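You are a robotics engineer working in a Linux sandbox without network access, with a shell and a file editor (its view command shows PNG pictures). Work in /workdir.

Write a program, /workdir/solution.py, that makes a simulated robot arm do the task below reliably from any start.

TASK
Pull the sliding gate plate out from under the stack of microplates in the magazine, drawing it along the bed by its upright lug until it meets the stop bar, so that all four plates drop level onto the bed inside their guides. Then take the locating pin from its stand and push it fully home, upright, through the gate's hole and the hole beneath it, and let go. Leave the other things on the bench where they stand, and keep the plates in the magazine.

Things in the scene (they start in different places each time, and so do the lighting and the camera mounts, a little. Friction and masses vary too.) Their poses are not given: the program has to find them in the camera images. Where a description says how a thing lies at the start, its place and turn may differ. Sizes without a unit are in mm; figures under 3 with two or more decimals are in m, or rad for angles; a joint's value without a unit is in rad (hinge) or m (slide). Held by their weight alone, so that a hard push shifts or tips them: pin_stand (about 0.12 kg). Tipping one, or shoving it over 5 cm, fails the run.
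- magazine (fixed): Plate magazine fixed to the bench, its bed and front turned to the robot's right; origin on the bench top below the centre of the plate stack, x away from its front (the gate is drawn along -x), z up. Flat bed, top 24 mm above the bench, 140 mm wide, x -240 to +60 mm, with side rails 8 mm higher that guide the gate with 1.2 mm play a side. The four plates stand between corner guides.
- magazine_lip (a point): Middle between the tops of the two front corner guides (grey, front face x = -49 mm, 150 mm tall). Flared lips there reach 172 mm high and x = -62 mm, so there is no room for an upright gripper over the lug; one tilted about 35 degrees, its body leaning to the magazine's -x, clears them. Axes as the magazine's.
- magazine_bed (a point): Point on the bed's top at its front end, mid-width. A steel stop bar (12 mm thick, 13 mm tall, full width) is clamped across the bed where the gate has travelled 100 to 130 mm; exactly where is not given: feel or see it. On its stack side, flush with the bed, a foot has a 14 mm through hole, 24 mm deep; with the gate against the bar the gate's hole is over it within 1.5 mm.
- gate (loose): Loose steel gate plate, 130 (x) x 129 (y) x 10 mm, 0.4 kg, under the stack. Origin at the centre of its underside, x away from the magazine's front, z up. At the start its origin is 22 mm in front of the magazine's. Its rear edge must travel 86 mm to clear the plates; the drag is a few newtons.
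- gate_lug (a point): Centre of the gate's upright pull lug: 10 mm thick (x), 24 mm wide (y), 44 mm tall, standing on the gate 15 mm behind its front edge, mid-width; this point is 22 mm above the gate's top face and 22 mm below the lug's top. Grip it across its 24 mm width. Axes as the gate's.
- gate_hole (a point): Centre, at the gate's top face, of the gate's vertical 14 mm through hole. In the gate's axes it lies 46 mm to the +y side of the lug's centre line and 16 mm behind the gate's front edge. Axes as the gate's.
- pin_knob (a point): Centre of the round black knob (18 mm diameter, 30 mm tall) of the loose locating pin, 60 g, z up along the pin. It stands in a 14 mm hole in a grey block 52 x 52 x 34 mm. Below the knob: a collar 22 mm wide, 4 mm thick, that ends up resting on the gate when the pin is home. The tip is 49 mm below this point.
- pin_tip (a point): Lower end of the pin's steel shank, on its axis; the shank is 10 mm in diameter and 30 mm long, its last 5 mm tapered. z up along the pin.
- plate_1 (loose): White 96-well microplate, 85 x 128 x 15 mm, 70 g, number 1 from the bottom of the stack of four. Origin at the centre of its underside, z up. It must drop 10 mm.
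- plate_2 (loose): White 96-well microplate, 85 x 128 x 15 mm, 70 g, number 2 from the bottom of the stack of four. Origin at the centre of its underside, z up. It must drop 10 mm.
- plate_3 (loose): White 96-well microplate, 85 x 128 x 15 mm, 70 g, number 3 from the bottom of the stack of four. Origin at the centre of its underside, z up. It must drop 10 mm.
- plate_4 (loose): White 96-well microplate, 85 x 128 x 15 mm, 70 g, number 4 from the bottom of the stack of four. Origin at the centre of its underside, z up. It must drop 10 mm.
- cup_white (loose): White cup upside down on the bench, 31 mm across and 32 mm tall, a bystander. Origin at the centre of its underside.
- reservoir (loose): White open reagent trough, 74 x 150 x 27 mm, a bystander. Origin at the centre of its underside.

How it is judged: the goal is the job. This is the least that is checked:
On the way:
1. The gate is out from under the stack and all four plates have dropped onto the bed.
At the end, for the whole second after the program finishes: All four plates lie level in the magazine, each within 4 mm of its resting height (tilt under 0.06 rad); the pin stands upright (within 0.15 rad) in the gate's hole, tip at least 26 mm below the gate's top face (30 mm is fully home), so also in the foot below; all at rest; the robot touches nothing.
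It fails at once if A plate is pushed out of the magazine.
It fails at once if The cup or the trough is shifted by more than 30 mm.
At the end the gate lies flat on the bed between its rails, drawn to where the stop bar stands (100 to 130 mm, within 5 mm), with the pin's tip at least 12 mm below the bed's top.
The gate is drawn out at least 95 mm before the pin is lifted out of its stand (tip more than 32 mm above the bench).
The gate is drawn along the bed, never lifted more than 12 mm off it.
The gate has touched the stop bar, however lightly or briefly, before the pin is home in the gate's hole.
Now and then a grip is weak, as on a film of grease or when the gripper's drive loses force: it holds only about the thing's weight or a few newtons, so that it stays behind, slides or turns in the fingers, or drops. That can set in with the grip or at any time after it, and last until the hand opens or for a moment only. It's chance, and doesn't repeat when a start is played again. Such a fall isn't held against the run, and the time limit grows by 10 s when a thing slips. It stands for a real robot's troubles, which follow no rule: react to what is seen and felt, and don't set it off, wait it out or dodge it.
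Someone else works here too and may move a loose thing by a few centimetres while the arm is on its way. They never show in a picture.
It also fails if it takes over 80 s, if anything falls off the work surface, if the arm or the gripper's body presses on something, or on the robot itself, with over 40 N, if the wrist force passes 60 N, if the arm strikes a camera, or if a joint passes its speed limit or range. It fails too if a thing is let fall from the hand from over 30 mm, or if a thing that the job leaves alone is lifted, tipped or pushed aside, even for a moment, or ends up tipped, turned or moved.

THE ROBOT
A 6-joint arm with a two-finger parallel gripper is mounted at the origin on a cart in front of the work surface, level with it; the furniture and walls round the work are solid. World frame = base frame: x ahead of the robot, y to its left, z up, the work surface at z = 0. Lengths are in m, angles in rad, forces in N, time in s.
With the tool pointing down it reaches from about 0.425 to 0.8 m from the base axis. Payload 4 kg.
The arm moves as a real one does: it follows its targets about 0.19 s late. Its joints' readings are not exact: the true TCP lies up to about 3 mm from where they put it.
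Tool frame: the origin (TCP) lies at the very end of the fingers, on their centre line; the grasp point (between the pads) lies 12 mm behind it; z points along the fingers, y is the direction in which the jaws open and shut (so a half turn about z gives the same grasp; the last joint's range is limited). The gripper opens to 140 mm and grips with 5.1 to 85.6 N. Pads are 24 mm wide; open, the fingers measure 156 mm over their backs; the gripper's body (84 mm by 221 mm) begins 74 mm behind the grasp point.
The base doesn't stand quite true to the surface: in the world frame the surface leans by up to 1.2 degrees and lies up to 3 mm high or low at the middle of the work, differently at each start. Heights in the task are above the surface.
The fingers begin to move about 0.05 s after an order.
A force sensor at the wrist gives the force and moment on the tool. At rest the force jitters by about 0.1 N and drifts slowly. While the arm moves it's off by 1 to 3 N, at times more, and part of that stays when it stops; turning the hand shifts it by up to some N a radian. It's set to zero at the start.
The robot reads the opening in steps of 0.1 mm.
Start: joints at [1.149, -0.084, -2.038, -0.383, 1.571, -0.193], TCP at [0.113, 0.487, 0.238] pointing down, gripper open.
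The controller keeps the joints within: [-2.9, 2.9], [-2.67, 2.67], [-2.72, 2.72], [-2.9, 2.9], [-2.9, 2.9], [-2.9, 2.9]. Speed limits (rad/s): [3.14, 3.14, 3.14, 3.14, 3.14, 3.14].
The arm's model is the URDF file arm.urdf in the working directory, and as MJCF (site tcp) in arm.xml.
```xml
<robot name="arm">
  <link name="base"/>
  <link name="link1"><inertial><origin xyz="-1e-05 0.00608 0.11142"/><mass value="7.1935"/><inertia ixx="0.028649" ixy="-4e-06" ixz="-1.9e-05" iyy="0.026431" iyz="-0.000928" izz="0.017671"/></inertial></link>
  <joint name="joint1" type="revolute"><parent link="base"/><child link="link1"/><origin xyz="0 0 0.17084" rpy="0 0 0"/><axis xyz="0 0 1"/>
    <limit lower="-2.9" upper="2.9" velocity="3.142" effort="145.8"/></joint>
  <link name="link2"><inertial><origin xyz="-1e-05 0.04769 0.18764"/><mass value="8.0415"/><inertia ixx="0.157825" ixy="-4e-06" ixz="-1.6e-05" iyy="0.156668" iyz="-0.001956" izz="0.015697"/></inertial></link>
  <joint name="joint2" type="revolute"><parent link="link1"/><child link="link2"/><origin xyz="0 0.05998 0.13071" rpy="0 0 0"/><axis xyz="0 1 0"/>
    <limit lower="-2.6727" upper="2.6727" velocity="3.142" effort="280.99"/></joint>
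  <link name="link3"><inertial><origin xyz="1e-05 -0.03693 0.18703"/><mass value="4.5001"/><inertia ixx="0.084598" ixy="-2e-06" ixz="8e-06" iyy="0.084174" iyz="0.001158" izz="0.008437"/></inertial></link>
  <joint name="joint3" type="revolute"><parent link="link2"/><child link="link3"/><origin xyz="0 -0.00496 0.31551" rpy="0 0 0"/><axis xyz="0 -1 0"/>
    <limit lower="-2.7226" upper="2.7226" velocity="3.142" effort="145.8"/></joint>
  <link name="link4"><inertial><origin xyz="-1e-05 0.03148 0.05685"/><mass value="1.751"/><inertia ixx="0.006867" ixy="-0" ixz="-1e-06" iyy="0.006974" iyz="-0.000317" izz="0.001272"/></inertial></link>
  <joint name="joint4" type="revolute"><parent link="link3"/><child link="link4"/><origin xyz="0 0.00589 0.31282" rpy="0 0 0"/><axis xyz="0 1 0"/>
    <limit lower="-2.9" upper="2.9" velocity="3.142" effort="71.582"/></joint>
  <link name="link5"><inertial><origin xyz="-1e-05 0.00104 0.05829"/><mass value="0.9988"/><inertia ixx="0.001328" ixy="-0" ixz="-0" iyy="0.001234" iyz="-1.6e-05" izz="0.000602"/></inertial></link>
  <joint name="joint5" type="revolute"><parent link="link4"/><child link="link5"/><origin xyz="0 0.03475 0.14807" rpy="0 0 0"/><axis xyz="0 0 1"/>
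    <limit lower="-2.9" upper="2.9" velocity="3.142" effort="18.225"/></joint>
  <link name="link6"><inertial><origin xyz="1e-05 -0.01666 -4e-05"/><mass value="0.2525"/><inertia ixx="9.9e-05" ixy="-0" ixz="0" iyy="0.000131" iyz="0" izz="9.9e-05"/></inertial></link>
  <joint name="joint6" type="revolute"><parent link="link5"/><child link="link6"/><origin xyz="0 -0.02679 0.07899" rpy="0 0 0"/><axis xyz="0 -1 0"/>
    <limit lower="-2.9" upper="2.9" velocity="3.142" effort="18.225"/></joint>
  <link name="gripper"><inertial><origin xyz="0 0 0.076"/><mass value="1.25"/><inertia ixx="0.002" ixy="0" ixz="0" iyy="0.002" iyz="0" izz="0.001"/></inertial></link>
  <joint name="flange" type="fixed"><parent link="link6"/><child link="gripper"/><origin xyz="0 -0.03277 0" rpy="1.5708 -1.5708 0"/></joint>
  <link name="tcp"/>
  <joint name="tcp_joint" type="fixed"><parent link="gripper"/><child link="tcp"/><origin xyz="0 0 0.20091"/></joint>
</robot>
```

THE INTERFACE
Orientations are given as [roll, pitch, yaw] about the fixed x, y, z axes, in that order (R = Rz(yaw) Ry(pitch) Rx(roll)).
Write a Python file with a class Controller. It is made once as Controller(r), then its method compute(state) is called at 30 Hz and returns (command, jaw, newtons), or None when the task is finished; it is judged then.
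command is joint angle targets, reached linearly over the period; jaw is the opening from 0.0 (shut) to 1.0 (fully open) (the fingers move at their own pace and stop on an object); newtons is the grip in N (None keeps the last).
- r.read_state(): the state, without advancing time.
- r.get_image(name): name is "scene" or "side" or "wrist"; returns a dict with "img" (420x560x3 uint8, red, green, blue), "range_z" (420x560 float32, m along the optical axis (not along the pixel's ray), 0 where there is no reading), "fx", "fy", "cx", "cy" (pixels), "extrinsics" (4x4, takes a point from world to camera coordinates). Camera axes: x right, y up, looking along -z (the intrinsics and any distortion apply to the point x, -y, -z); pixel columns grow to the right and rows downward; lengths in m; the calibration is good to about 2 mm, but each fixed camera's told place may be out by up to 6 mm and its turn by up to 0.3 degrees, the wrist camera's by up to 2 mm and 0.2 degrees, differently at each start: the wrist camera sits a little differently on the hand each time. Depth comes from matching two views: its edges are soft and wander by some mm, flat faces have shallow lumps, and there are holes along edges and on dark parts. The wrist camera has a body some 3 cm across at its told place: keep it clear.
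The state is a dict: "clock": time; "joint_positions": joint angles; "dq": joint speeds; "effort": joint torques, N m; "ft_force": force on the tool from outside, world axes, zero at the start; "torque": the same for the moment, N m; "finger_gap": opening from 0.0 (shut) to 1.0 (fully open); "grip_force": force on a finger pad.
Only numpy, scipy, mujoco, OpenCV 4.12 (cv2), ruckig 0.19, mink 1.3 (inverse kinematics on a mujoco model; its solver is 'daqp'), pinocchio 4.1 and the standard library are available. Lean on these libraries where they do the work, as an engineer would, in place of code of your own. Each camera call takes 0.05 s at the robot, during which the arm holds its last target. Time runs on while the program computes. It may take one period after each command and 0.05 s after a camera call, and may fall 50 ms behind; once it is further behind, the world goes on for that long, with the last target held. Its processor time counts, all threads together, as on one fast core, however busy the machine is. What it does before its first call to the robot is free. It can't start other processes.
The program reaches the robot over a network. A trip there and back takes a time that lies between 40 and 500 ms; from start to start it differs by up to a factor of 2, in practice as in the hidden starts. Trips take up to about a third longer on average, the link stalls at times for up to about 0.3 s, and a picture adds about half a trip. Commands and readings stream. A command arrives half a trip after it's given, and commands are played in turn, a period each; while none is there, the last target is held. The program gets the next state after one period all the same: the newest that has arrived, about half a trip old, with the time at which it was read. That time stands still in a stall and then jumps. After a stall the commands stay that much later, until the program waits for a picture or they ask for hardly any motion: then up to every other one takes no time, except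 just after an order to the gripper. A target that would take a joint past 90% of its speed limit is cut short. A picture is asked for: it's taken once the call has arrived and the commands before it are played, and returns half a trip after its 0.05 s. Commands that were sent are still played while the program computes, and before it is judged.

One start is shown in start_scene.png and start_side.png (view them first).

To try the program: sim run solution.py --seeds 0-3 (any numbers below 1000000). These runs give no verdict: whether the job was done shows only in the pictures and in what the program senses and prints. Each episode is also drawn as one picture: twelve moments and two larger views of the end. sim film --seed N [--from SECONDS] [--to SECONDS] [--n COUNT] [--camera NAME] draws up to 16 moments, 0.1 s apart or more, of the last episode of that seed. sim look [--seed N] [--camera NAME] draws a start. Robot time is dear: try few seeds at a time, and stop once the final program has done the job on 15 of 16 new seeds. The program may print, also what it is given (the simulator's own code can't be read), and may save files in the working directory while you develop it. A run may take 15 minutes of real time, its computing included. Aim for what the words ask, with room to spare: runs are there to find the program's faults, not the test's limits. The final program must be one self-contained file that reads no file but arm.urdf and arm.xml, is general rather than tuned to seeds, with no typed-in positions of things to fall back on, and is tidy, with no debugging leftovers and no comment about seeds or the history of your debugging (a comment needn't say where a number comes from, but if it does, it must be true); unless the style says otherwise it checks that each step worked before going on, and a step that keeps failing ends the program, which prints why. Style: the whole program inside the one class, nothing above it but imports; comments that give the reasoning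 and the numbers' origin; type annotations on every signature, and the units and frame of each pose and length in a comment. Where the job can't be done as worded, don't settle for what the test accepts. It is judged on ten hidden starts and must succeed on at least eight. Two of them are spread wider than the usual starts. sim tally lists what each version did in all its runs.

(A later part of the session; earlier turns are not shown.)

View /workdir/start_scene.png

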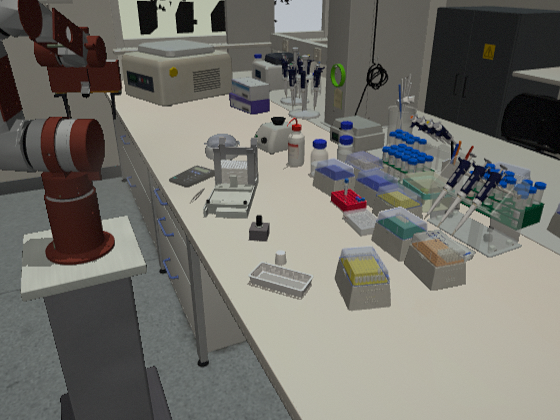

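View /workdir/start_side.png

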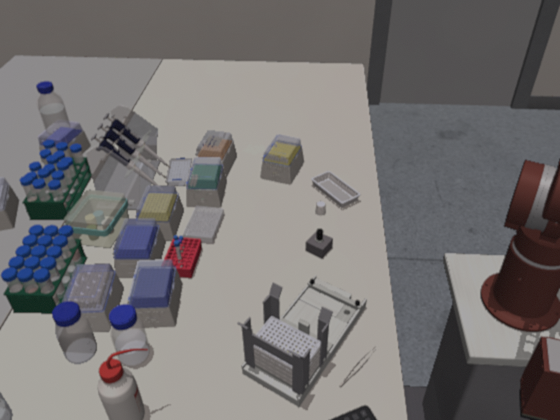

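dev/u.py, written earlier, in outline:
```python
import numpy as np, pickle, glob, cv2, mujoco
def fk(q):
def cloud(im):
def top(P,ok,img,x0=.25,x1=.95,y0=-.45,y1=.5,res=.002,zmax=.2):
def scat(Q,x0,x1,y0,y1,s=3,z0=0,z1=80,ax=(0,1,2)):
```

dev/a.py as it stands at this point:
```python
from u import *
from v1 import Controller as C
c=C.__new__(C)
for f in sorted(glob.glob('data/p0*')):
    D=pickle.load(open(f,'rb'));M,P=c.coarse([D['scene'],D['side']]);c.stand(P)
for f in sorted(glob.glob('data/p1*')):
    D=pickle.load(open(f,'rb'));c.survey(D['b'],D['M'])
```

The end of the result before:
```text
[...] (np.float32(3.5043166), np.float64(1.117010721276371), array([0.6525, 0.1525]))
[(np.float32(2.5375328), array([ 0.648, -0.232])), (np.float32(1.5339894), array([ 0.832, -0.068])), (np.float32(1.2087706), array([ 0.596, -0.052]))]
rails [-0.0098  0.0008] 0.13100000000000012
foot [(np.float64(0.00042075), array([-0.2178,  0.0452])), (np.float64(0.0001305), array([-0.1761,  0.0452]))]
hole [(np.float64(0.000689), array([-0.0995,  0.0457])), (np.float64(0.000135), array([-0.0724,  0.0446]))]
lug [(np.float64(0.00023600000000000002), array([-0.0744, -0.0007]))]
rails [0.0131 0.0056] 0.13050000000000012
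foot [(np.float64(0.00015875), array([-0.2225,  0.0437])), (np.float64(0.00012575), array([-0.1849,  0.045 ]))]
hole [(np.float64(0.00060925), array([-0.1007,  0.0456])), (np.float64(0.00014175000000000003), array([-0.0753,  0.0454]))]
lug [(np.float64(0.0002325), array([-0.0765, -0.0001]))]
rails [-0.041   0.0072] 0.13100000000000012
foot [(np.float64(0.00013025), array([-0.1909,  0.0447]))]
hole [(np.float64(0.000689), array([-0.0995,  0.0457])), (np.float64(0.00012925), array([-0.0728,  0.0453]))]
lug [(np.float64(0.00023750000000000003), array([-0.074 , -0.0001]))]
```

```bash
cd /workdir; sim run dev/v1.py --seeds 0-1 2>&1 | sed 's/np.float[0-9]*//g'; cat > dev/a.py <<'E'
from u import *
for n,f in enumerate(sorted(glob.glob('data/p2*'))):
    D=pickle.load(open(f,'rb'));t=[];M=D['M']
    for k in ['at','post','hole','p2','p3','p5','p7','p8']:
        im=D[k];P,ok=cloud(im);Ti=np.linalg.inv(fk(im['st']['joint_positions']));P=P@Ti[:3,:3].T+Ti[:3,3]
        h=cv2.applyColorMap(np.clip((P[...,2]+.04)/.15*255,0,255).astype(np.uint8),cv2.COLORMAP_TURBO);h[~ok]=0
        t+=[im['img'][...,::-1],h]
    cv2.imwrite('pics/a%d.png'%n,grid(t,4))
    L=D['log']
    for a,b in((D['t0']-1.2,D['t1']),(D['t3']-2.5,D['t3']+1)):
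        l=L[(L[:,0]>a)&(L[:,0]<b)][::4]
        print(np.c_[l[:,0],(l[:,1:4]-M[:3,3])@M[:3,:3]*1000,(l[:,4:7]-l[:,1:4])@M[:3,:3]*1000,l[:,7:10]@M[:3,:3],l[:,13]*140,l[:,14]].round(1))
E
python3 dev/a.py
```

View /workdir/pics/a0.png

```text
seed 0: ran (39.63 s, 0.38 s of it while the program computed)
  peaks (forces smoothed over 0.04 s; joint_speed as a share of its limit): {'wrist_N': 48.3, 'joint_speed': 0.35}
  printed:
    [-0.00398491  0.01494823  0.01432145]
    [-0.00496086  0.01325288  0.0041931 ]
    ((3.5204456), (0.9773843811168246), array([0.5625, 0.0575]))
    [((2.3888395), array([ 0.512, -0.352])), ((1.5457653), array([ 0.828, -0.068])), ((1.2179071), array([ 0.484, -0.136]))]
    rails [-0.01232026  0.00038744] 0.13050000000000012
    foot [((0.000426), array([-0.21786121,  0.04503257])), ((0.00013575000000000002), array([-0.17615009,  0.0447477 ]))]
    hole [((0.00068625), array([-0.09952678,  0.04572769])), ((0.00013550000000000001), array([-0.07284502,  0.04517804]))]
    lug [((0.0002435), array([-0.07428131, -0.0005462 ]))]
    stop -0.10970507363084735 -0.10330507363084694
    hole [((0.000611), array([-0.21566817,  0.04549795])), ((0.00013625), array([-0.17613119,  0.04647798]))]
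    knob [((0.000246), array([-0.36607044, -0.19307196]))]
    knob [((0.0002525), array([-0.36518479, -0.19363037]))]
    home [-0.17613119  0.04647798  0.03766667]
seed 1: ran (39.42 s, 0.38 s of it while the program computed)
  peaks (forces smoothed over 0.04 s; joint_speed as a share of its limit): {'wrist_N': 22.69, 'joint_speed': 0.35}
  printed:
    [-0.01674405  0.00259863  0.01045518]
    [-0.01789323 -0.00247203  0.00868775]
    ((3.4338524), (1.4660765716752369), array([0.5425, 0.2275]))
    [((2.5837936), array([ 0.448, -0.212])), ((1.4831854), array([ 0.832, -0.072])), ((1.1734133), array([ 0.66, -0.24]))]
    rails [-0.04304306  0.0070133 ] 0.13100000000000012
    foot [((0.00011875000000000001), array([-0.19111895,  0.04462105]))]
    hole [((0.0006845), array([-0.09955332,  0.04577849])), ((0.0001315), array([-0.07282224,  0.04540494]))]
    lug [((0.00023175000000000002), array([-7.39201726e-02,  6.79611650e-05]))]
    stop -0.1266967040224139 -0.11829670402241343
    hole [((0.00012124999999999999), array([-0.22314639,  0.04378041])), ((0.000133), array([-0.19161842,  0.04685808]))]
    knob [((0.00022725000000000002), array([-0.44997556,  0.02264156]))]
    knob [((0.00025475000000000004), array([-0.44881609,  0.0221396 ]))]
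    home [-0.19161842  0.04685808  0.04033333]
seed 0 drawn, picture: /workdir/pics/film_11_0.png
seed 1 drawn, picture: /workdir/pics/film_11_1.png
2 run
[[   8.4  -66.9    0.1   46.2   -0.1   -0.2    0.3   -0.    -0.1    0.2   49.     0. ]
 [   8.7  -66.9    0.1   46.2   -0.    -0.1    0.1    0.     0.1   -0.    49.     0. ]
 [   8.8  -66.9    0.1   46.2   -0.    -0.     0.     0.     0.1    0.2   30.1    0. ]
 [   9.   -66.9    0.1   46.2   -0.7   -1.2    0.4   -0.9   -5.1   -3.4   23.8   19.9]
 [   9.1  -66.9    0.1   46.2   -0.6   -1.2    0.4   -1.4   -4.9   -2.7   23.8   19.9]
 [   9.2  -66.9    0.1   46.2   -0.7   -1.2    0.4   -0.8   -5.3   -2.5   23.8   19.9]
 [   9.4  -66.9    0.1   46.2   -0.7   -1.2    0.4   -0.8   -5.2   -2.8   23.8   19.9]
 [   9.5  -66.9    0.1   46.2   -0.7   -1.2    0.4   -0.6   -5.2   -2.8   23.8   19.9]
 [   9.6  -67.     0.1   46.2   -0.6   -1.2    0.4   -0.7   -5.4   -2.8   23.8   19.9]
 [   9.8  -70.7    0.1   46.2    3.1   -1.2    0.4   -0.8   -5.4   -2.5   23.8   19.9]
 [   9.9  -77.4    0.1   46.2    9.7   -1.1    0.5    2.3   -6.1   -3.5   23.8   20. ]
 [  10.   -84.1    0.1   46.2   12.7   -1.1    0.4    2.9   -7.4   -4.3   23.8   20. ]
 [  10.2  -90.7    0.1   46.2   13.5   -1.1    0.5    3.2   -6.5   -3.4   23.8   20. ]
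 [  10.3  -97.4    0.1   46.2   13.8   -1.1    0.6    2.1   -7.6   -4.    23.8   20. ]
 [  10.4 -104.1    0.1   46.2   13.9   -1.1    0.6    2.8   -6.2   -3.3   23.8   20. ]
 [  10.6 -110.7    0.1   46.2   13.9   -1.1    0.5    2.8   -6.1   -4.8   23.8   20. ]
 [  10.7 -117.4    0.1   46.2   14.    -1.1    0.6    2.4   -5.7   -3.4   23.8   20. ]
 [  10.8 -124.1    0.1   46.2   14.4   -1.1    0.6    3.7   -5.1   -3.6   23.8   20. ]
 [  11.  -130.7    0.1   46.2   14.    -1.     0.6    3.    -5.8   -2.9   23.8   20. ]
 [  11.1 -137.4    0.1   46.2   13.8   -1.     0.5    1.6   -5.1   -3.3   23.8   20. ]
 [  11.2 -144.1    0.1   46.2   13.8   -1.     0.5    2.2   -5.1   -3.1   23.8   20. ]
 [  11.4 -150.7    0.1   46.2   13.8   -1.     0.5    2.2   -5.6   -2.8   23.8   20. ]
 [  11.5 -157.4    0.1   46.2   13.8   -1.     0.5    1.5   -5.    -3.8   23.8   20. ]
 [  11.6 -164.1    0.1   46.2   13.9   -1.     0.5    1.4   -4.9   -3.6   23.8   20. ]
 [  11.8 -170.7    0.1   46.2   13.9   -0.9    0.6    1.5   -6.1   -2.9   23.8   20. ]
 [  11.9 -176.6    0.1   46.2   13.1   -0.9    0.6    2.    -5.7   -2.1   23.8   20. ]
 [  12.  -177.2    0.1   46.2    7.3   -0.9    0.6    1.1   -6.5   -2.9   23.8   20. ]
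 [  12.2 -177.2    0.1   46.2    2.9   -0.9    0.6    1.5   -5.5   -3.5   23.8   20. ]
 [  12.3 -177.2    0.1   46.2    1.5   -0.9    0.7    1.6   -5.8   -2.8   23.8   20. ]
 [  12.4 -177.2    0.1   46.2    1.1   -0.9    0.6    1.4   -5.8   -2.9   23.8   20. ]
 [  12.6 -177.6    0.1   46.2    1.4   -0.9    0.7    1.5   -5.9   -3.    23.8   20. ]
 [  12.7 -178.4    0.1   46.2    2.2   -0.8    0.6    1.6   -5.8   -2.6   23.8   20. ]
 [  12.8 -179.2    0.1   46.2    2.5   -0.8    0.6    1.5   -5.9   -3.1   23.8   20. ]
 [  13.  -180.     0.1   46.2    2.6   -0.9    0.7    1.7   -6.    -2.9   23.8   20. ]
 [  13.1 -180.8    0.1   46.2    2.6   -0.8    0.6    1.7   -5.9   -3.1   23.8   20. ]
 [  13.2 -181.6    0.1   46.2    2.6   -0.8    0.6    1.5   -6.2   -3.    23.8   20. ]
 [  13.4 -182.4    0.1   46.2    2.6   -0.8    0.6    1.7   -6.2   -2.9   23.8   20. ]
 [  13.5 -183.2    0.1   46.2    2.6   -0.8    0.6    1.6   -5.8   -3.    23.8   20. ]
 [  13.6 -184.     0.1   46.2    2.6   -0.8    0.6    1.3   -6.    -3.4   23.8   20. ]
 [  13.8 -184.8    0.1   46.2    2.6   -0.8    0.6    1.7   -6.2   -3.3   23.8   20. ]
 [  13.9 -185.6    0.1   46.2    2.6   -0.8    0.6    1.7   -6.    -3.4   23.8   20. ]
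 [  14.  -186.4    0.1   46.2    2.6   -0.8    0.6    1.7   -6.    -3.3   23.8   20. ]
 [  14.2 -187.2    0.1   46.2    2.6   -0.8    0.6    1.8   -6.    -2.8   23.8   20. ]
 [  14.3 -188.     0.1   46.2    2.6   -0.8    0.6    1.6   -5.9   -3.1   23.8   20. ]
 [  14.4 -188.8    0.1   46.2    2.7   -0.8    0.6    1.5   -5.5   -3.5   23.8   20. ]
 [  14.6 -189.6    0.1   46.2    2.6   -0.8    0.6    1.6   -5.5   -3.4   23.8   20. ]
 [  14.7 -190.4    0.1   46.2    3.1   -0.8    0.7    3.5   -7.    -4.1   23.8   20. ]
 [  14.8 -191.2    0.1   46.2    3.7   -0.7    0.7    4.8   -7.7   -4.9   23.8   20. ]
 [  15.  -192.     0.1   46.2    4.3   -0.6    0.8    6.6   -8.1   -5.6   23.8   20. ]
 [  15.1 -192.8    0.1   46.2    5.    -0.6    1.     7.9   -8.9   -6.    23.8   20. ]
 [  15.2 -193.6    0.1   46.2    5.7   -0.6    1.1   10.2   -9.7   -7.3   23.8   20. ]
 [  15.4 -193.6    0.1   46.2    5.6   -0.6    1.3   11.4  -10.5   -7.5   23.8   20. ]
 [  15.5 -193.6    0.1   46.2    5.5   -0.6    1.4   12.6  -10.8   -8.    23.8   20. ]
 [  15.6 -193.6    0.1   46.2    5.5   -0.6    1.5   12.9  -11.1   -8.3   23.8   20. ]
 [  15.8 -193.6    0.1   46.2    5.5   -0.6    1.5   13.1  -11.    -8.2   23.8   20. ]
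 [  15.9 -193.6    0.1   46.2    5.5   -0.6    1.5   13.   -10.9   -8.1   23.8   20. ]
 [  16.  -193.6    0.1   46.2    5.5   -0.6    1.5   12.9  -10.7   -8.3   23.8   20. ]
 [  16.2 -193.6    0.1   46.2    0.8    0.3   -0.5   -0.5   -0.3   -0.5   37.6    0. ]
 [  16.3 -193.6    0.1   46.2    0.5    0.1   -0.2    0.1   -0.1   -0.3   48.4    0. ]
 [  16.4 -193.6    0.1   46.2    0.3    0.1   -0.1    0.1   -0.1   -0.3   49.     0. ]]
[[  33.4 -191.6   46.9   58.     0.    -0.1    2.6    0.1   -0.2   -0.8   17.5   20. ]
 [  33.5 -191.6   46.9   56.7    0.1   -0.1    2.6    0.8   -0.1    0.2   17.5   20. ]
 [  33.7 -191.6   46.9   55.3    0.1   -0.5    3.     1.1   -1.3    0.9   17.5   20. ]
 [  33.8 -191.6   46.9   54.     0.2   -0.6    3.1    1.2   -2.6   -0.2   17.5   20. ]
 [  33.9 -191.6   46.9   52.7    0.3   -0.6    3.1    1.1   -2.8   -0.    17.5   20. ]
 [  34.1 -191.6   46.9   51.3    0.3   -0.6    3.1    0.9   -3.8    0.3   17.5   20. ]
 [  34.2 -191.6   46.9   50.     0.2   -0.5    3.     1.3   -3.9    0.4   17.5   20. ]
 [  34.3 -191.6   46.9   48.7    0.2   -0.5    3.1    1.3   -4.2    0.6   17.5   20.1]
 [  34.5 -191.6   46.9   47.3    0.2   -0.5    3.     1.9   -5.     0.7   17.5   20.1]
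 [  34.6 -191.6   46.9   46.     0.2   -0.5    2.9    1.8   -4.8    1.    17.5   20.1]
 [  34.7 -191.6   46.9   44.7    0.2   -0.5    3.     1.7   -4.8    0.5   17.5   20.1]
 [  34.9 -191.6   46.9   43.3    0.2   -0.5    3.     1.5   -5.4    0.5   17.5   20.1]
 [  35.  -191.6   46.9   42.     0.2   -0.5    3.     1.3   -5.     1.    17.5   20.1]
 [  35.1 -191.6   46.9   40.7    0.2   -0.5    2.9    1.8   -5.     1.1   17.5   20.1]
 [  35.3 -191.6   46.9   40.3    0.2   -1.4    3.     1.5    2.9   14.8   17.5   20. ]
 [  35.4 -191.6   46.9   40.3   -0.1   -2.4    3.     1.     3.8   19.9   17.5   20. ]
 [  35.5 -191.6   46.9   40.3   -0.1   -2.7    3.     0.4    4.7   21.5   17.5   20. ]
 [  35.7 -191.6   46.9   40.3   -0.2   -2.8    3.     0.4    4.7   21.8   17.5   20. ]
 [  35.8 -191.6   46.9   40.3   -0.1   -2.8    3.     0.5    5.2   22.1   17.5   20. ]
 [  35.9 -191.6   46.9   40.3   -0.2   -2.8    3.     0.5    5.3   22.4   17.5   20. ]
 [  36.1 -191.6   46.9   40.3   -0.9    0.9   -0.7   -0.1    1.2   -2.4   24.9    0. ]
 [  36.2 -191.6   46.9   40.3   -0.9    1.4   -1.2   -0.4   -0.     0.3   34.4    0. ]
 [  36.3 -191.6   46.9   40.3   -0.6    1.1   -1.1   -0.3   -0.3   -0.1   34.9    0. ]
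 [  36.5 -191.6   46.9   40.3   -0.3    0.7   -0.8   -0.3    0.     0.2   34.9    0. ]
 [  36.6 -191.6   46.9   42.7   -0.3    0.4   -3.    -0.1    0.2    0.    34.9    0. ]
 [  36.7 -191.6   46.9   54.1   -0.2    0.2  -13.6    0.    -0.4   -0.1   34.9    0. ]]
[[   8.6  -67.    -0.5   46.2   -0.1   -0.1    0.2   -0.3   -0.3    0.2   49.     0. ]
 [   8.9  -67.    -0.5   46.2   -0.    -0.     0.1   -0.2    0.     0.3   47.3    0. ]
 [   9.   -67.    -0.5   46.2   -0.1   -0.1    0.    -0.3   -0.6    0.1   23.8   20. ]
 [   9.2  -67.    -0.5   46.2   -0.1   -0.1    0.    -0.1   -0.3    0.2   23.8   20. ]
 [   9.3  -67.    -0.5   46.2   -0.1   -0.1    0.    -0.    -0.5   -0.1   23.8   20. ]
 [   9.4  -67.    -0.5   46.2   -0.1   -0.1    0.    -0.1   -0.2    0.3   23.8   20. ]
 [   9.6  -67.    -0.5   46.2   -0.1   -0.1    0.    -0.1   -0.3   -0.    23.8   20. ]
 [   9.7  -67.    -0.5   46.2   -0.1   -0.1    0.    -0.1   -0.3    0.    23.8   20. ]
 [   9.8  -67.3   -0.5   46.2    0.2   -0.1    0.    -0.2   -0.4    0.2   23.8   20. ]
 [  10.   -72.4   -0.5   46.2    5.4   -0.1    0.    -0.3   -0.3    0.2   23.8   20. ]
 [  10.1  -79.1   -0.5   46.2   11.3    0.1    0.     2.    -0.5    0.4   23.8   20. ]
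 [  10.2  -85.7   -0.5   46.2   13.1    0.3    0.     2.7    1.3    0.8   23.8   20. ]
 [  10.4  -92.4   -0.5   46.2   12.6    0.1    0.     2.3    0.1   -0.4   23.8   20. ]
 [  10.5  -99.1   -0.5   46.2   12.9   -0.     0.     1.9   -0.5    0.1   23.8   20. ]
 [  10.6 -105.7   -0.5   46.2   13.2   -0.    -0.     1.9   -1.4   -0.2   23.8   20. ]
 [  10.8 -112.4   -0.5   46.2   12.8   -0.    -0.     1.3    0.1   -0.1   23.8   20. ]
 [  10.9 -119.1   -0.5   46.2   13.2   -0.    -0.     2.3   -0.9   -0.8   23.8   20. ]
 [  11.  -125.7   -0.5   46.2   13.2    0.    -0.     1.9   -0.7   -0.5   23.8   20. ]
 [  11.2 -132.4   -0.5   46.2   12.8   -0.    -0.1    1.8    0.8   -1.4   23.8   20. ]
 [  11.3 -139.1   -0.5   46.2   12.8   -0.    -0.1    1.    -0.3   -0.7   23.8   20. ]
 [  11.4 -145.7   -0.5   46.2   12.7   -0.1   -0.     0.6   -0.6   -2.4   23.8   20. ]
 [  11.6 -152.4   -0.5   46.2   12.4    0.    -0.1    1.2    0.2   -1.6   23.8   20. ]
 [  11.7 -159.1   -0.5   46.2   12.4    0.    -0.1    0.5   -0.5   -1.2   23.8   20. ]
 [  11.8 -162.3   -0.5   46.2    9.3    0.    -0.1    0.4   -0.2   -1.5   23.8   20. ]
 [  12.  -162.3   -0.5   46.2    3.1   -0.1   -0.1    0.2   -0.6   -1.9   23.8   20. ]
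 [  12.1 -162.3   -0.5   46.2    0.8   -0.    -0.1    0.4   -0.4   -2.1   23.8   20. ]
 [  12.2 -162.3   -0.5   46.2    0.2    0.    -0.1    0.8   -0.2   -2.1   23.8   20. ]
 [  12.4 -162.3   -0.5   46.2    0.1    0.    -0.1    0.8    0.    -2.2   23.8   20. ]
 [  12.5 -163.1   -0.5   46.2    0.8    0.    -0.1    0.9   -0.2   -2.1   23.8   20. ]
 [  12.6 -163.9   -0.5   46.2    1.3    0.1   -0.1    0.9   -0.1   -1.8   23.8   20. ]
 [  12.8 -164.7   -0.5   46.2    1.5    0.1   -0.1    0.9    0.1   -2.2   23.8   20. ]
 [  12.9 -165.5   -0.5   46.2    1.5    0.1   -0.1    0.6   -0.2   -2.3   23.8   20. ]
 [  13.  -166.3   -0.5   46.2    1.6    0.1   -0.1    0.4   -0.6   -2.4   23.8   20. ]
 [  13.2 -167.1   -0.5   46.2    1.5    0.1   -0.1    0.7   -0.1   -2.3   23.8   20. ]
 [  13.3 -167.9   -0.5   46.2    1.5    0.1   -0.1    0.4   -0.3   -2.7   23.8   20. ]
 [  13.4 -168.7   -0.5   46.2    1.5    0.1   -0.1    0.6    0.5   -2.5   23.8   20. ]
 [  13.6 -169.5   -0.5   46.2    1.5    0.    -0.     0.4   -0.1   -2.9   23.8   20. ]
 [  13.7 -170.3   -0.5   46.2    1.6    0.    -0.     0.5   -0.2   -2.8   23.8   20. ]
 [  13.8 -171.1   -0.5   46.2    1.6    0.    -0.     0.1    0.    -2.8   23.8   20. ]
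 [  14.  -171.9   -0.5   46.2    1.5    0.    -0.     0.4    0.2   -2.2   23.8   20. ]
 [  14.1 -172.7   -0.5   46.2    1.5    0.    -0.     0.7    0.1   -2.5   23.8   20. ]
 [  14.2 -173.5   -0.5   46.2    1.6    0.     0.     0.5    0.    -2.7   23.8   20. ]
 [  14.4 -174.3   -0.5   46.2    1.7    0.     0.     1.4   -0.7   -3.2   23.8   20. ]
 [  14.5 -175.1   -0.5   46.2    2.3    0.3    0.1    4.5   -1.1   -3.9   23.8   20. ]
 [  14.6 -175.9   -0.5   46.2    3.     0.6    0.2    7.1   -1.6   -5.5   23.8   20. ]
 [  14.8 -176.7   -0.5   46.2    3.7    0.8    0.3    9.3   -2.    -5.6   23.8   20. ]
 [  14.9 -176.7   -0.5   46.2    3.6    0.9    0.6   11.1   -2.3   -6.4   23.8   20. ]
 [  15.  -176.7   -0.5   46.2    3.6    1.     0.7   12.2   -2.    -6.6   23.8   20. ]
 [  15.2 -176.7   -0.5   46.2    3.6    1.     0.7   12.6   -2.1   -6.3   23.8   20. ]
 [  15.3 -176.7   -0.5   46.2    3.6    1.     0.7   12.7   -2.3   -6.6   23.8   20. ]
 [  15.4 -176.7   -0.5   46.2    3.6    1.     0.7   12.7   -2.3   -6.6   23.8   20. ]
 [  15.6 -176.7   -0.5   46.2    3.6    1.     0.7   12.6   -2.5   -6.4   23.8   20. ]
 [  15.7 -176.7   -0.5   46.2    0.    -0.4    0.5    0.8   -0.7    1.8   39.2    0. ]
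 [  15.8 -176.7   -0.5   46.2   -0.2   -0.5    0.5    0.4   -0.3    0.8   48.5    0. ]
 [  16.  -176.7   -0.5   46.2   -0.2   -0.5    0.5    0.4   -0.3    0.5   49.     0. ]]
[[  33.6 -176.1   46.5   55.3    0.    -0.1    4.1    0.3   -0.5   -0.7   17.5   20. ]
 [  33.7 -176.1   46.5   54.     0.    -0.     4.1    0.3    0.1   -0.6   17.5   20. ]
 [  33.9 -176.1   46.5   52.7    0.    -0.     4.1    0.2   -0.3   -0.2   17.5   20. ]
 [  34.  -176.1   46.5   51.3    0.    -0.     4.1   -0.1   -0.5   -0.    17.5   20. ]
 [  34.1 -176.1   46.5   50.     0.    -0.1    4.1   -0.2   -0.1   -0.5   17.5   20. ]
 [  34.3 -176.1   46.5   48.7    0.    -0.     4.2   -0.3   -0.2   -0.4   17.5   20. ]
 [  34.4 -176.1   46.5   47.3    0.    -0.     4.2   -0.3   -0.1   -0.6   17.5   20. ]
 [  34.4 -176.1   46.5   46.     0.    -0.     5.5   -0.3   -0.1   -0.6   17.5   20. ]
 [  34.7 -176.1   46.5   44.7    0.    -0.1    4.1    0.5   -0.1    0.1   17.5   20. ]
 [  34.8 -176.1   46.5   43.3    0.    -0.     4.1    0.4    0.1   -0.6   17.5   20. ]
 [  34.9 -176.1   46.5   42.     0.    -0.     4.1    0.4   -0.    -0.8   17.5   20. ]
 [  35.1 -176.1   46.5   40.7    0.    -0.1    4.1    0.1   -0.2   -0.8   17.5   20. ]
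 [  35.2 -176.1   46.5   39.3    0.    -0.     4.1    0.2    0.2   -0.4   17.5   20. ]
 [  35.3 -176.1   46.5   38.     0.1   -0.4    4.5   -0.2    0.3    2.3   17.5   20. ]
 [  35.5 -176.1   46.5   37.7    0.4   -1.8    4.7   -1.3    2.6   11.6   17.5   20. ]
 [  35.6 -176.1   46.5   37.7    0.7   -2.9    4.6   -2.6    8.2   23.7   17.5   20.1]
 [  35.7 -176.1   46.5   37.7    1.    -3.5    4.5   -5.3   18.    38.5   17.5   20.3]
 [  35.9 -176.1   46.5   37.7    1.1   -3.7    4.4   -5.9   20.2   41.6   17.5   20.3]
 [  36.  -176.1   46.5   37.7    1.2   -3.7    4.3   -6.3   20.7   42.9   17.5   20.4]
 [  36.1 -176.1   46.5   37.7    1.2   -3.8    4.4   -6.4   21.2   43.2   17.5   20.4]
 [  36.2 -176.1   46.5   37.7   -0.4   -0.     0.2   -3.4    1.9   -2.5   26.5    0. ]
 [  36.4 -176.1   46.5   37.7    0.2    0.5   -0.3    0.7    0.8   -0.7   34.7    0. ]
 [  36.5 -176.1   46.5   37.7    0.1    0.1   -0.     0.5   -1.     0.    34.9    0. ]
 [  36.7 -176.1   46.5   37.7    0.1    0.2   -0.1    0.4   -0.3    0.    34.9    0. ]
 [  36.8 -176.1   46.5   40.     0.     0.2   -2.5    0.2   -0.1    0.3   34.9    0. ]
 [  36.9 -176.1   46.5   51.4   -0.3    0.9  -14.2    0.8    0.1   -0.7   34.9    0. ]]
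```

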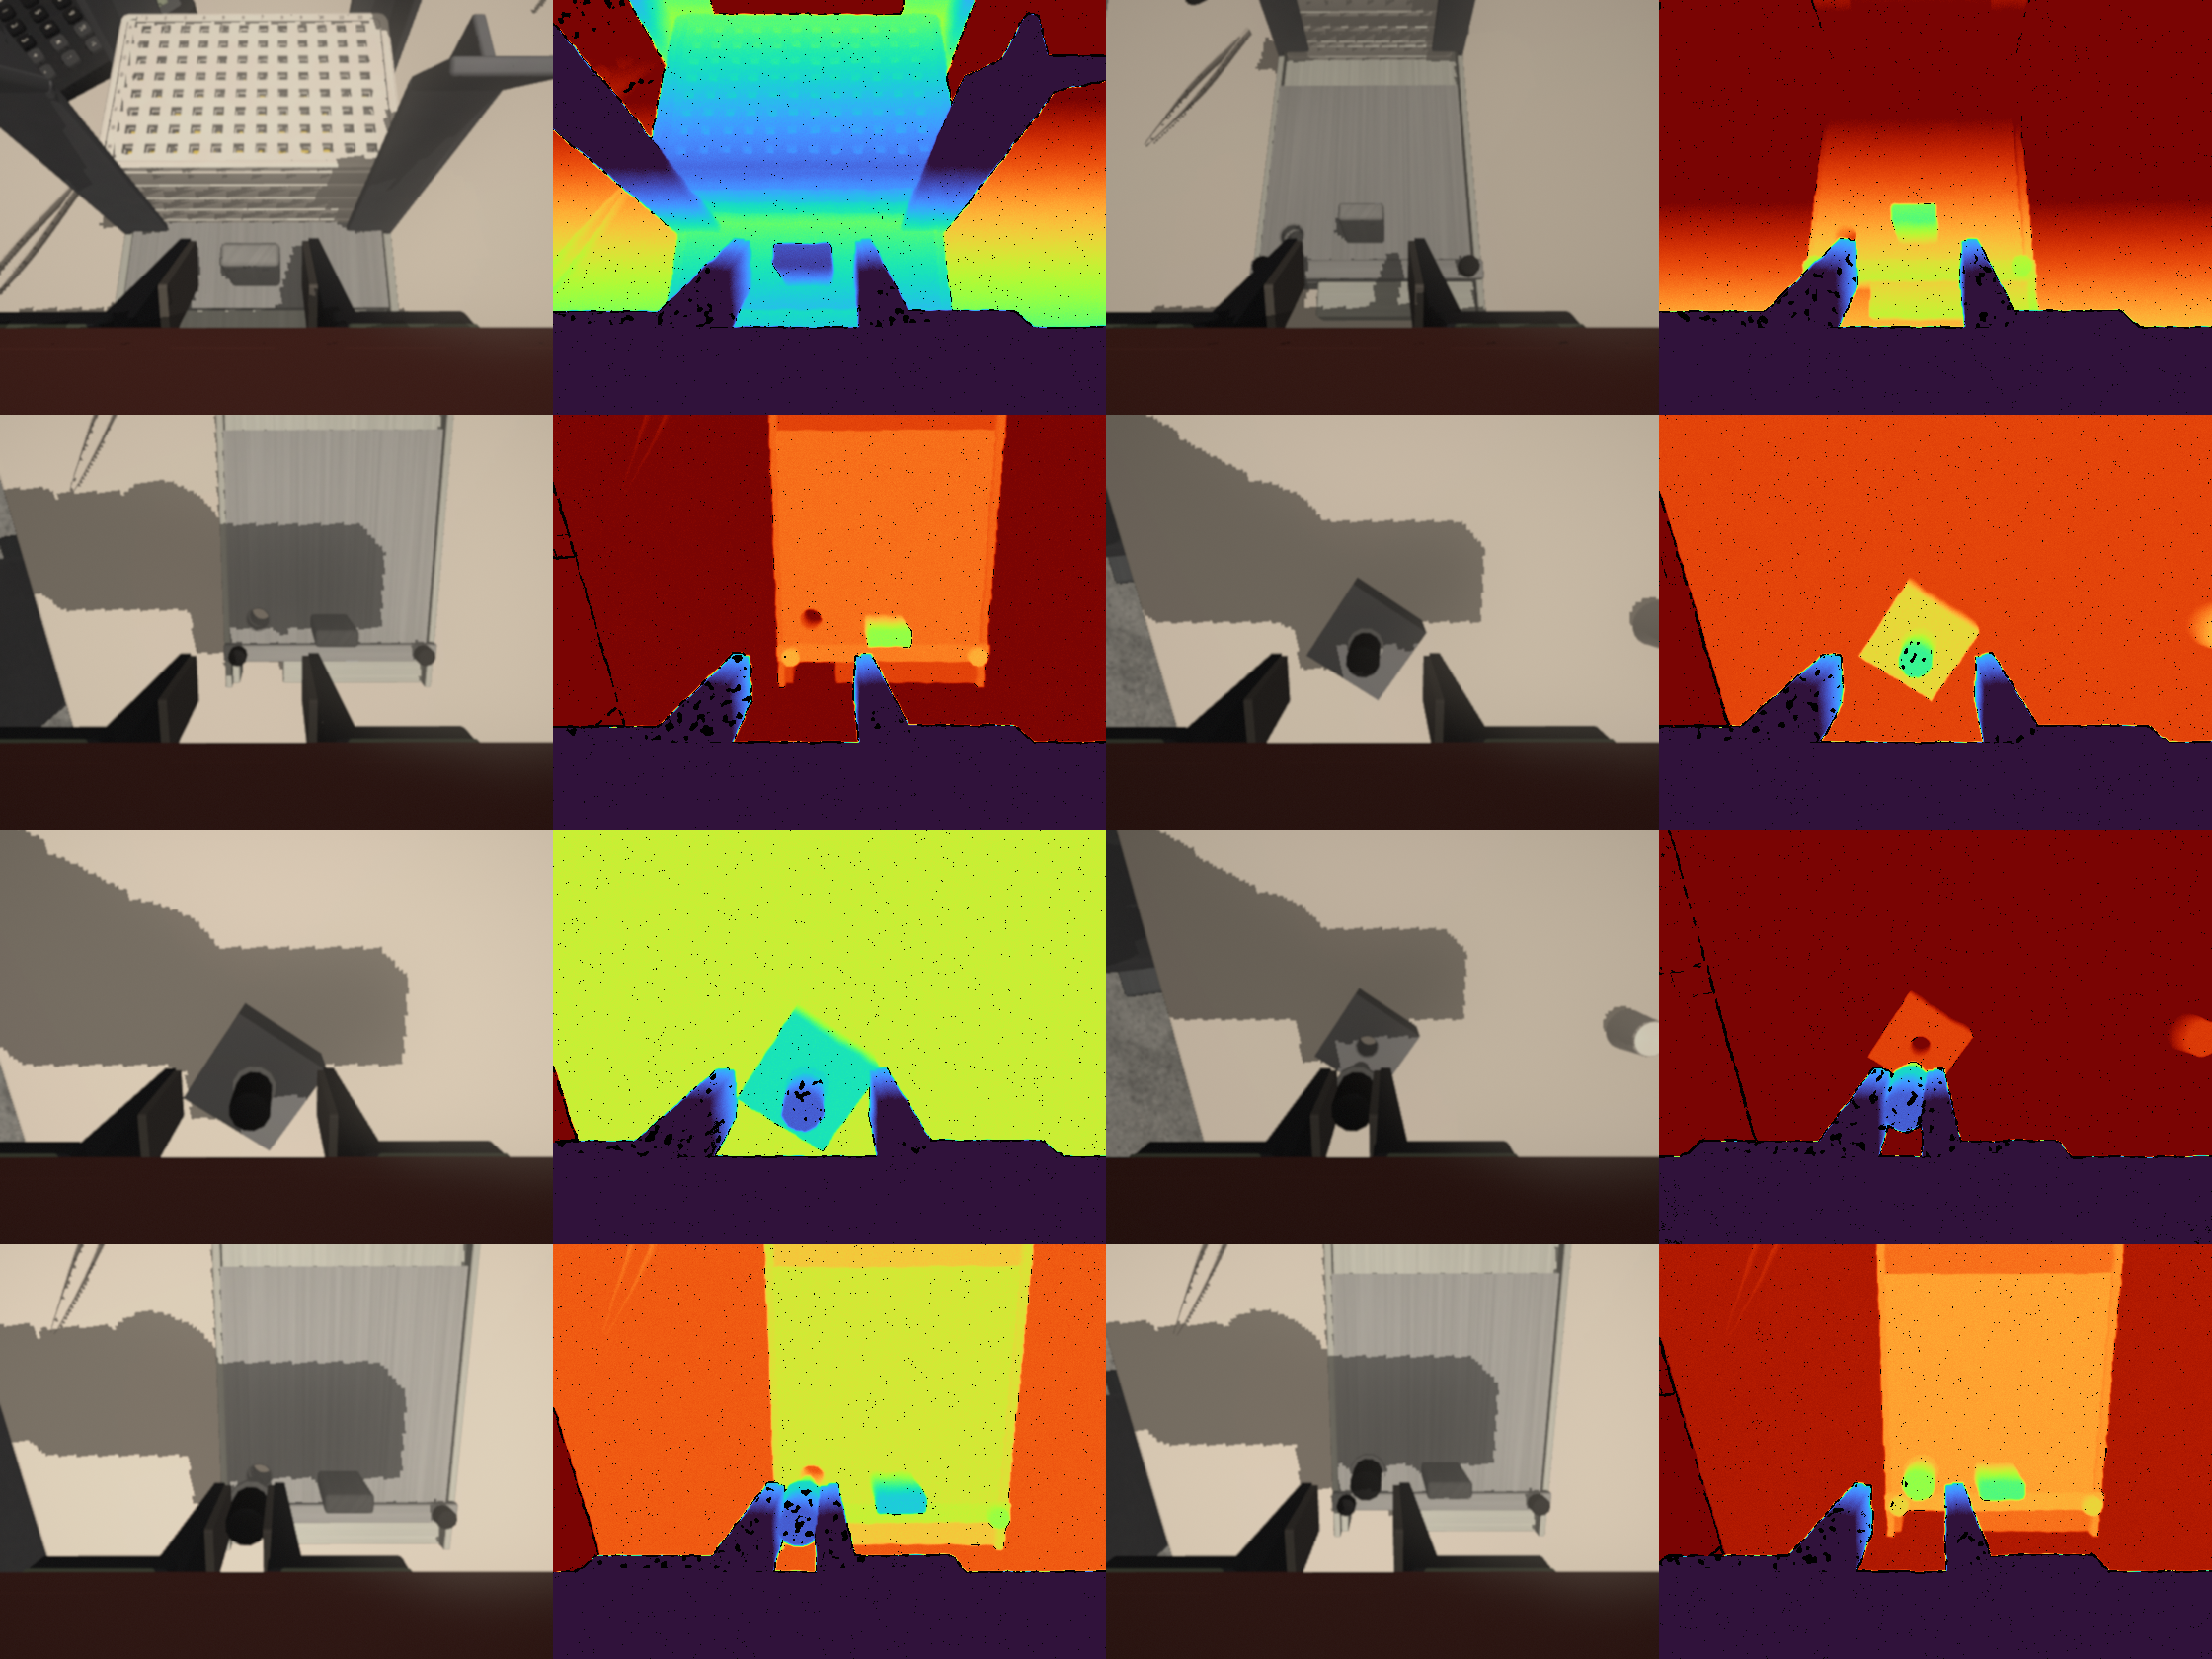

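```bash
cd /workdir; cat > dev/a.py <<'E'
from u import *
t=[];u=[]
for n,f in enumerate(sorted(glob.glob('data/p2*'))):
    D=pickle.load(open(f,'rb'));M=D['M'];Mi=np.linalg.inv(M)
    for k in ['p1','p3','p5','p7']:
        im=D[k];P,ok=cloud(im);Ti=np.linalg.inv(fk(im['st']['joint_positions']));P=(P@Ti[:3,:3].T+Ti[:3,3])*1000
        Q=P[ok&(abs(P[...,1])<5)]*[1,1,-1]
        if k=='p1':Q[:,2]+=97;Q[:,0]-=10
        t.append(scat(Q,-40,40,-45,45,s=6,z0=-5,z1=5,ax=(0,2,1)))
        g=im['img'].max(2);u.append(cv2.resize(cv2.applyColorMap(np.clip(g*3.,0,255).astype(np.uint8),cv2.COLORMAP_TURBO)[160:340,180:340],(480,540)))
        print(k,np.median(g[:200]))
    for k in['pre','at','post']:
        im=D[k];P,ok=cloud(im);P=(P[ok]@Mi[:3,:3].T+Mi[:3,3])*1000;Q=P[(abs(P[:,0])<30)&(abs(P[:,1])<45)&(P[:,2]>60)]
        if len(Q):print(k,len(Q),np.percentile(Q[:,2],[10,50,75,90]))
cv2.imwrite('pics/a.png',grid(t[:4]+u[:4]+t[4:]+u[4:],4))
E
python3 dev/a.py
```

View /workdir/pics/a.png

```text
p1 178.0
p3 210.0
p5 184.0
p7 172.0
pre 14737 [87.7014 89.4235 89.8857 90.2639]
at 23878 [87.6498 89.3875 89.8199 90.1771]
p1 159.0
p3 163.0
p5 162.0
p7 157.0
pre 14713 [87.1668 88.9159 89.3824 89.7661]
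at 24018 [87.0003 88.7746 89.2128 89.5742]
post 1 [77.7741 77.7741 77.7741 77.7741]
```

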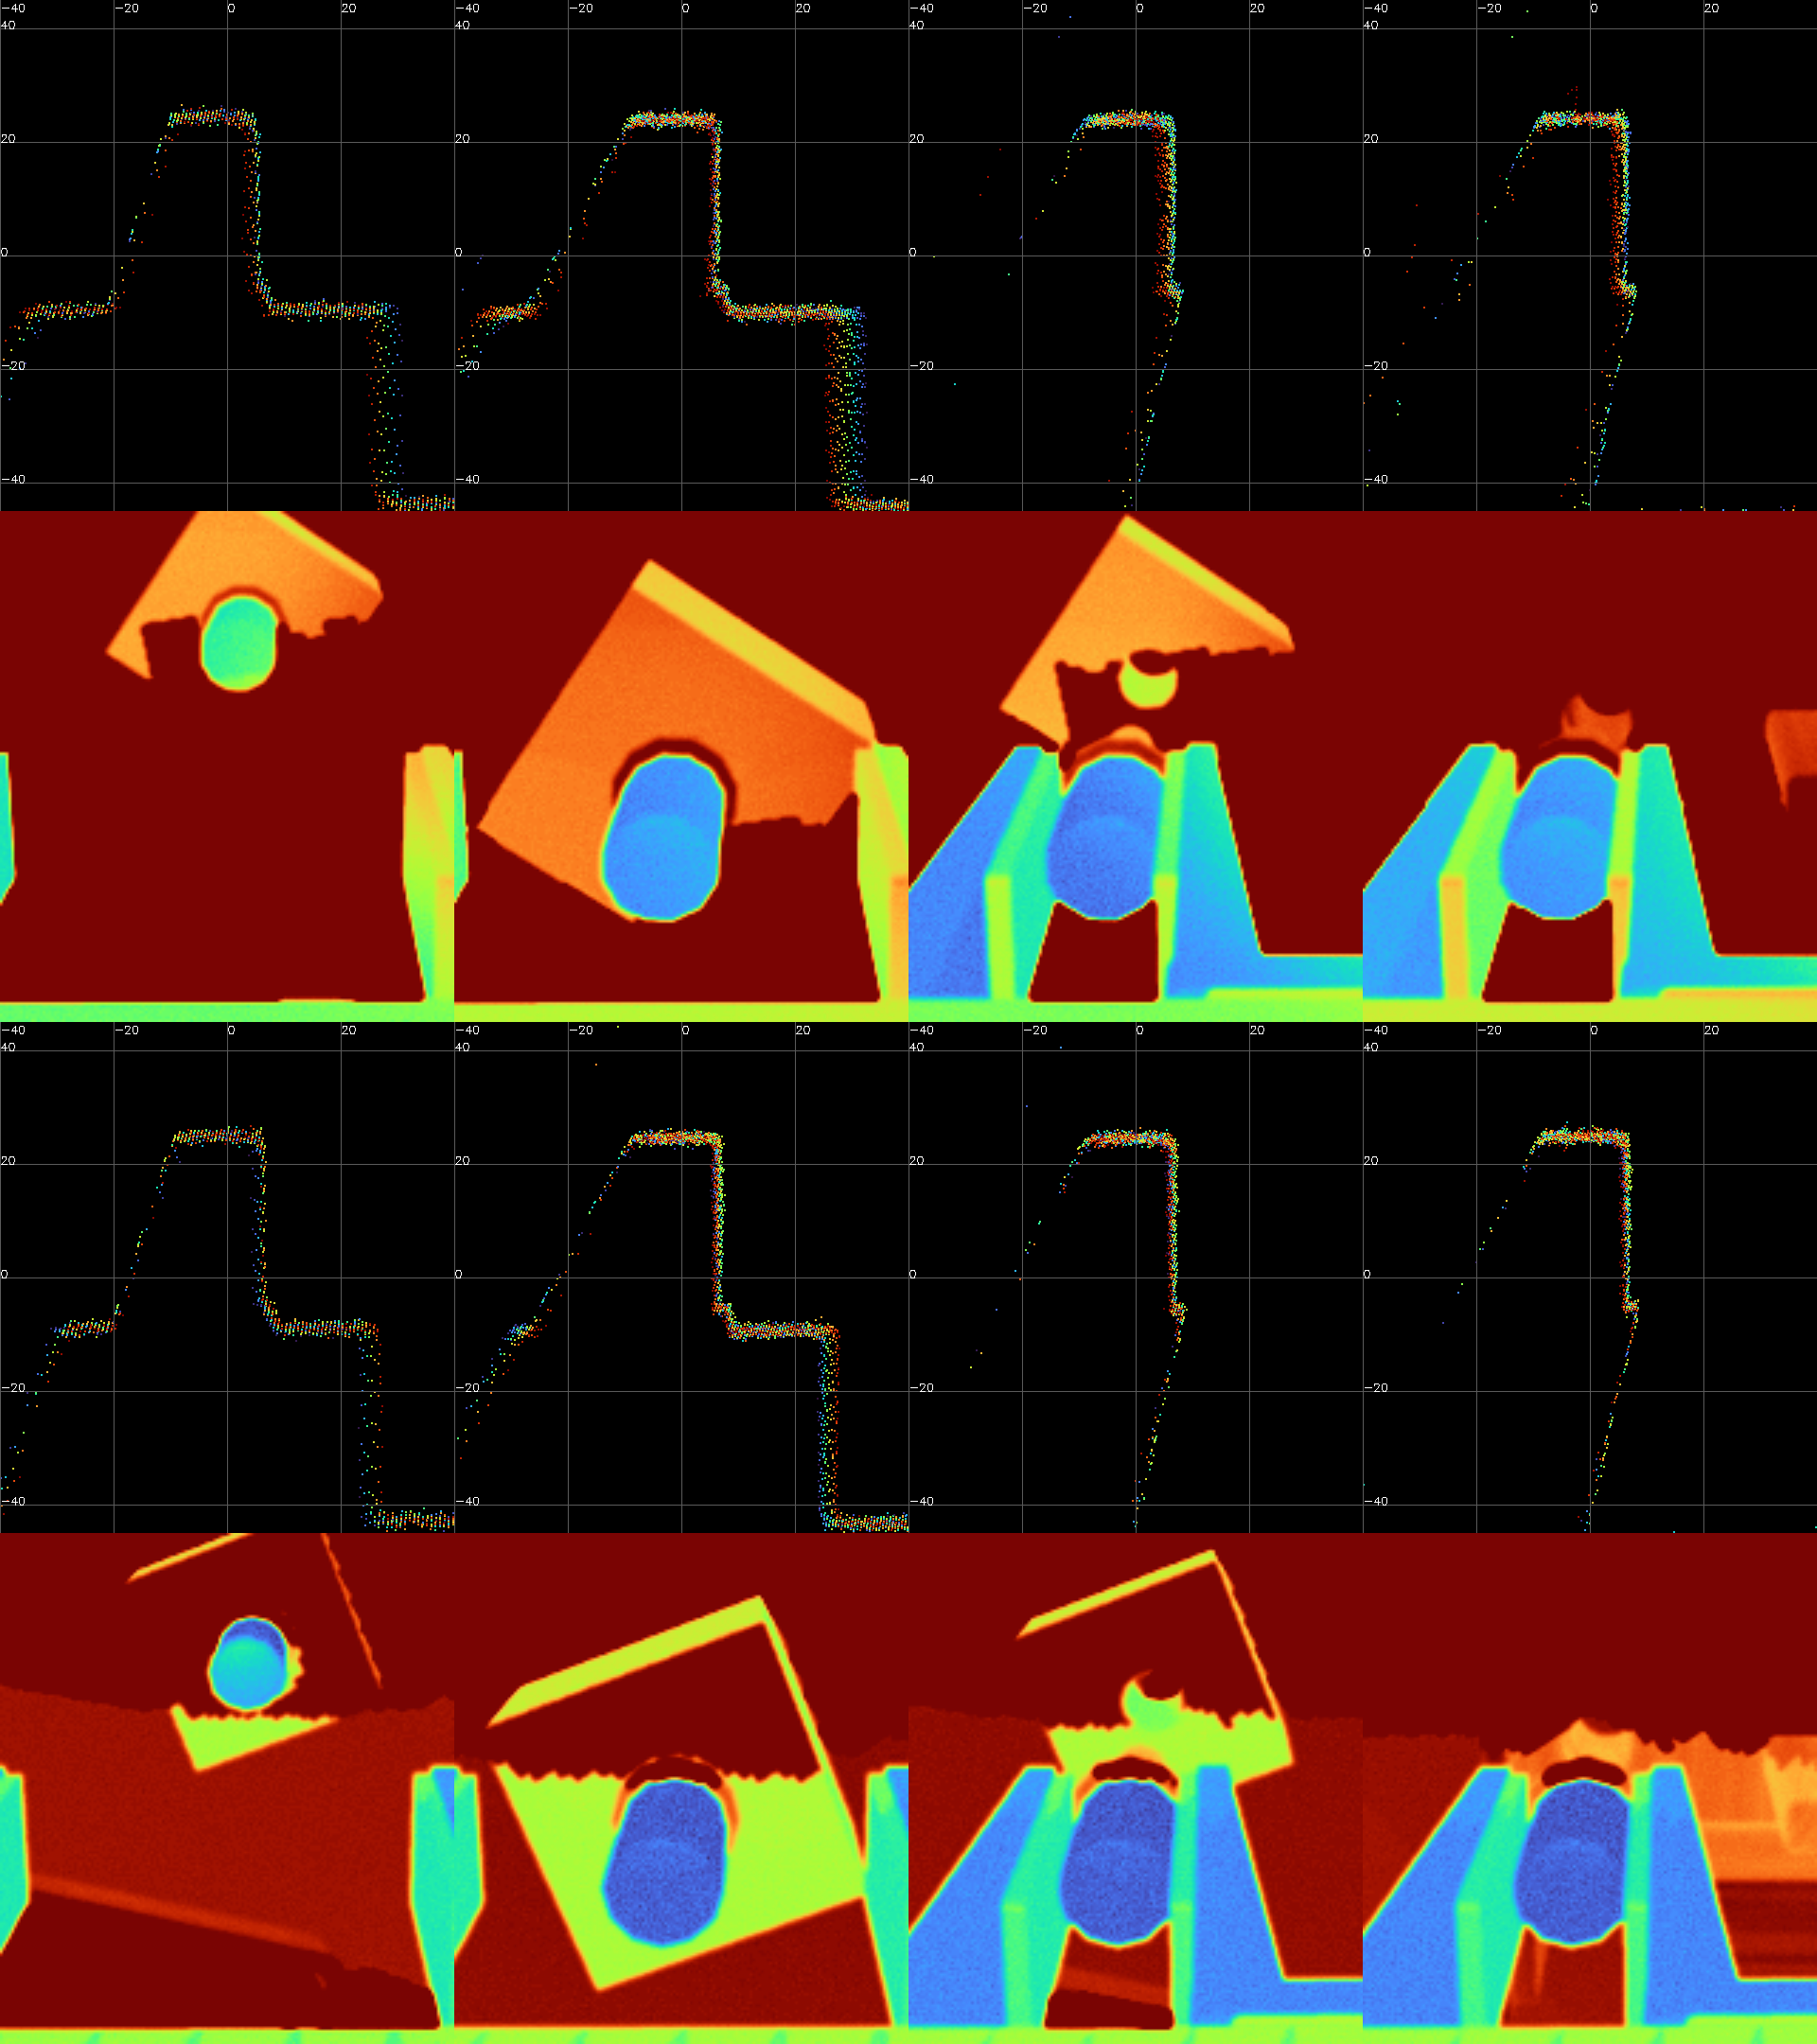

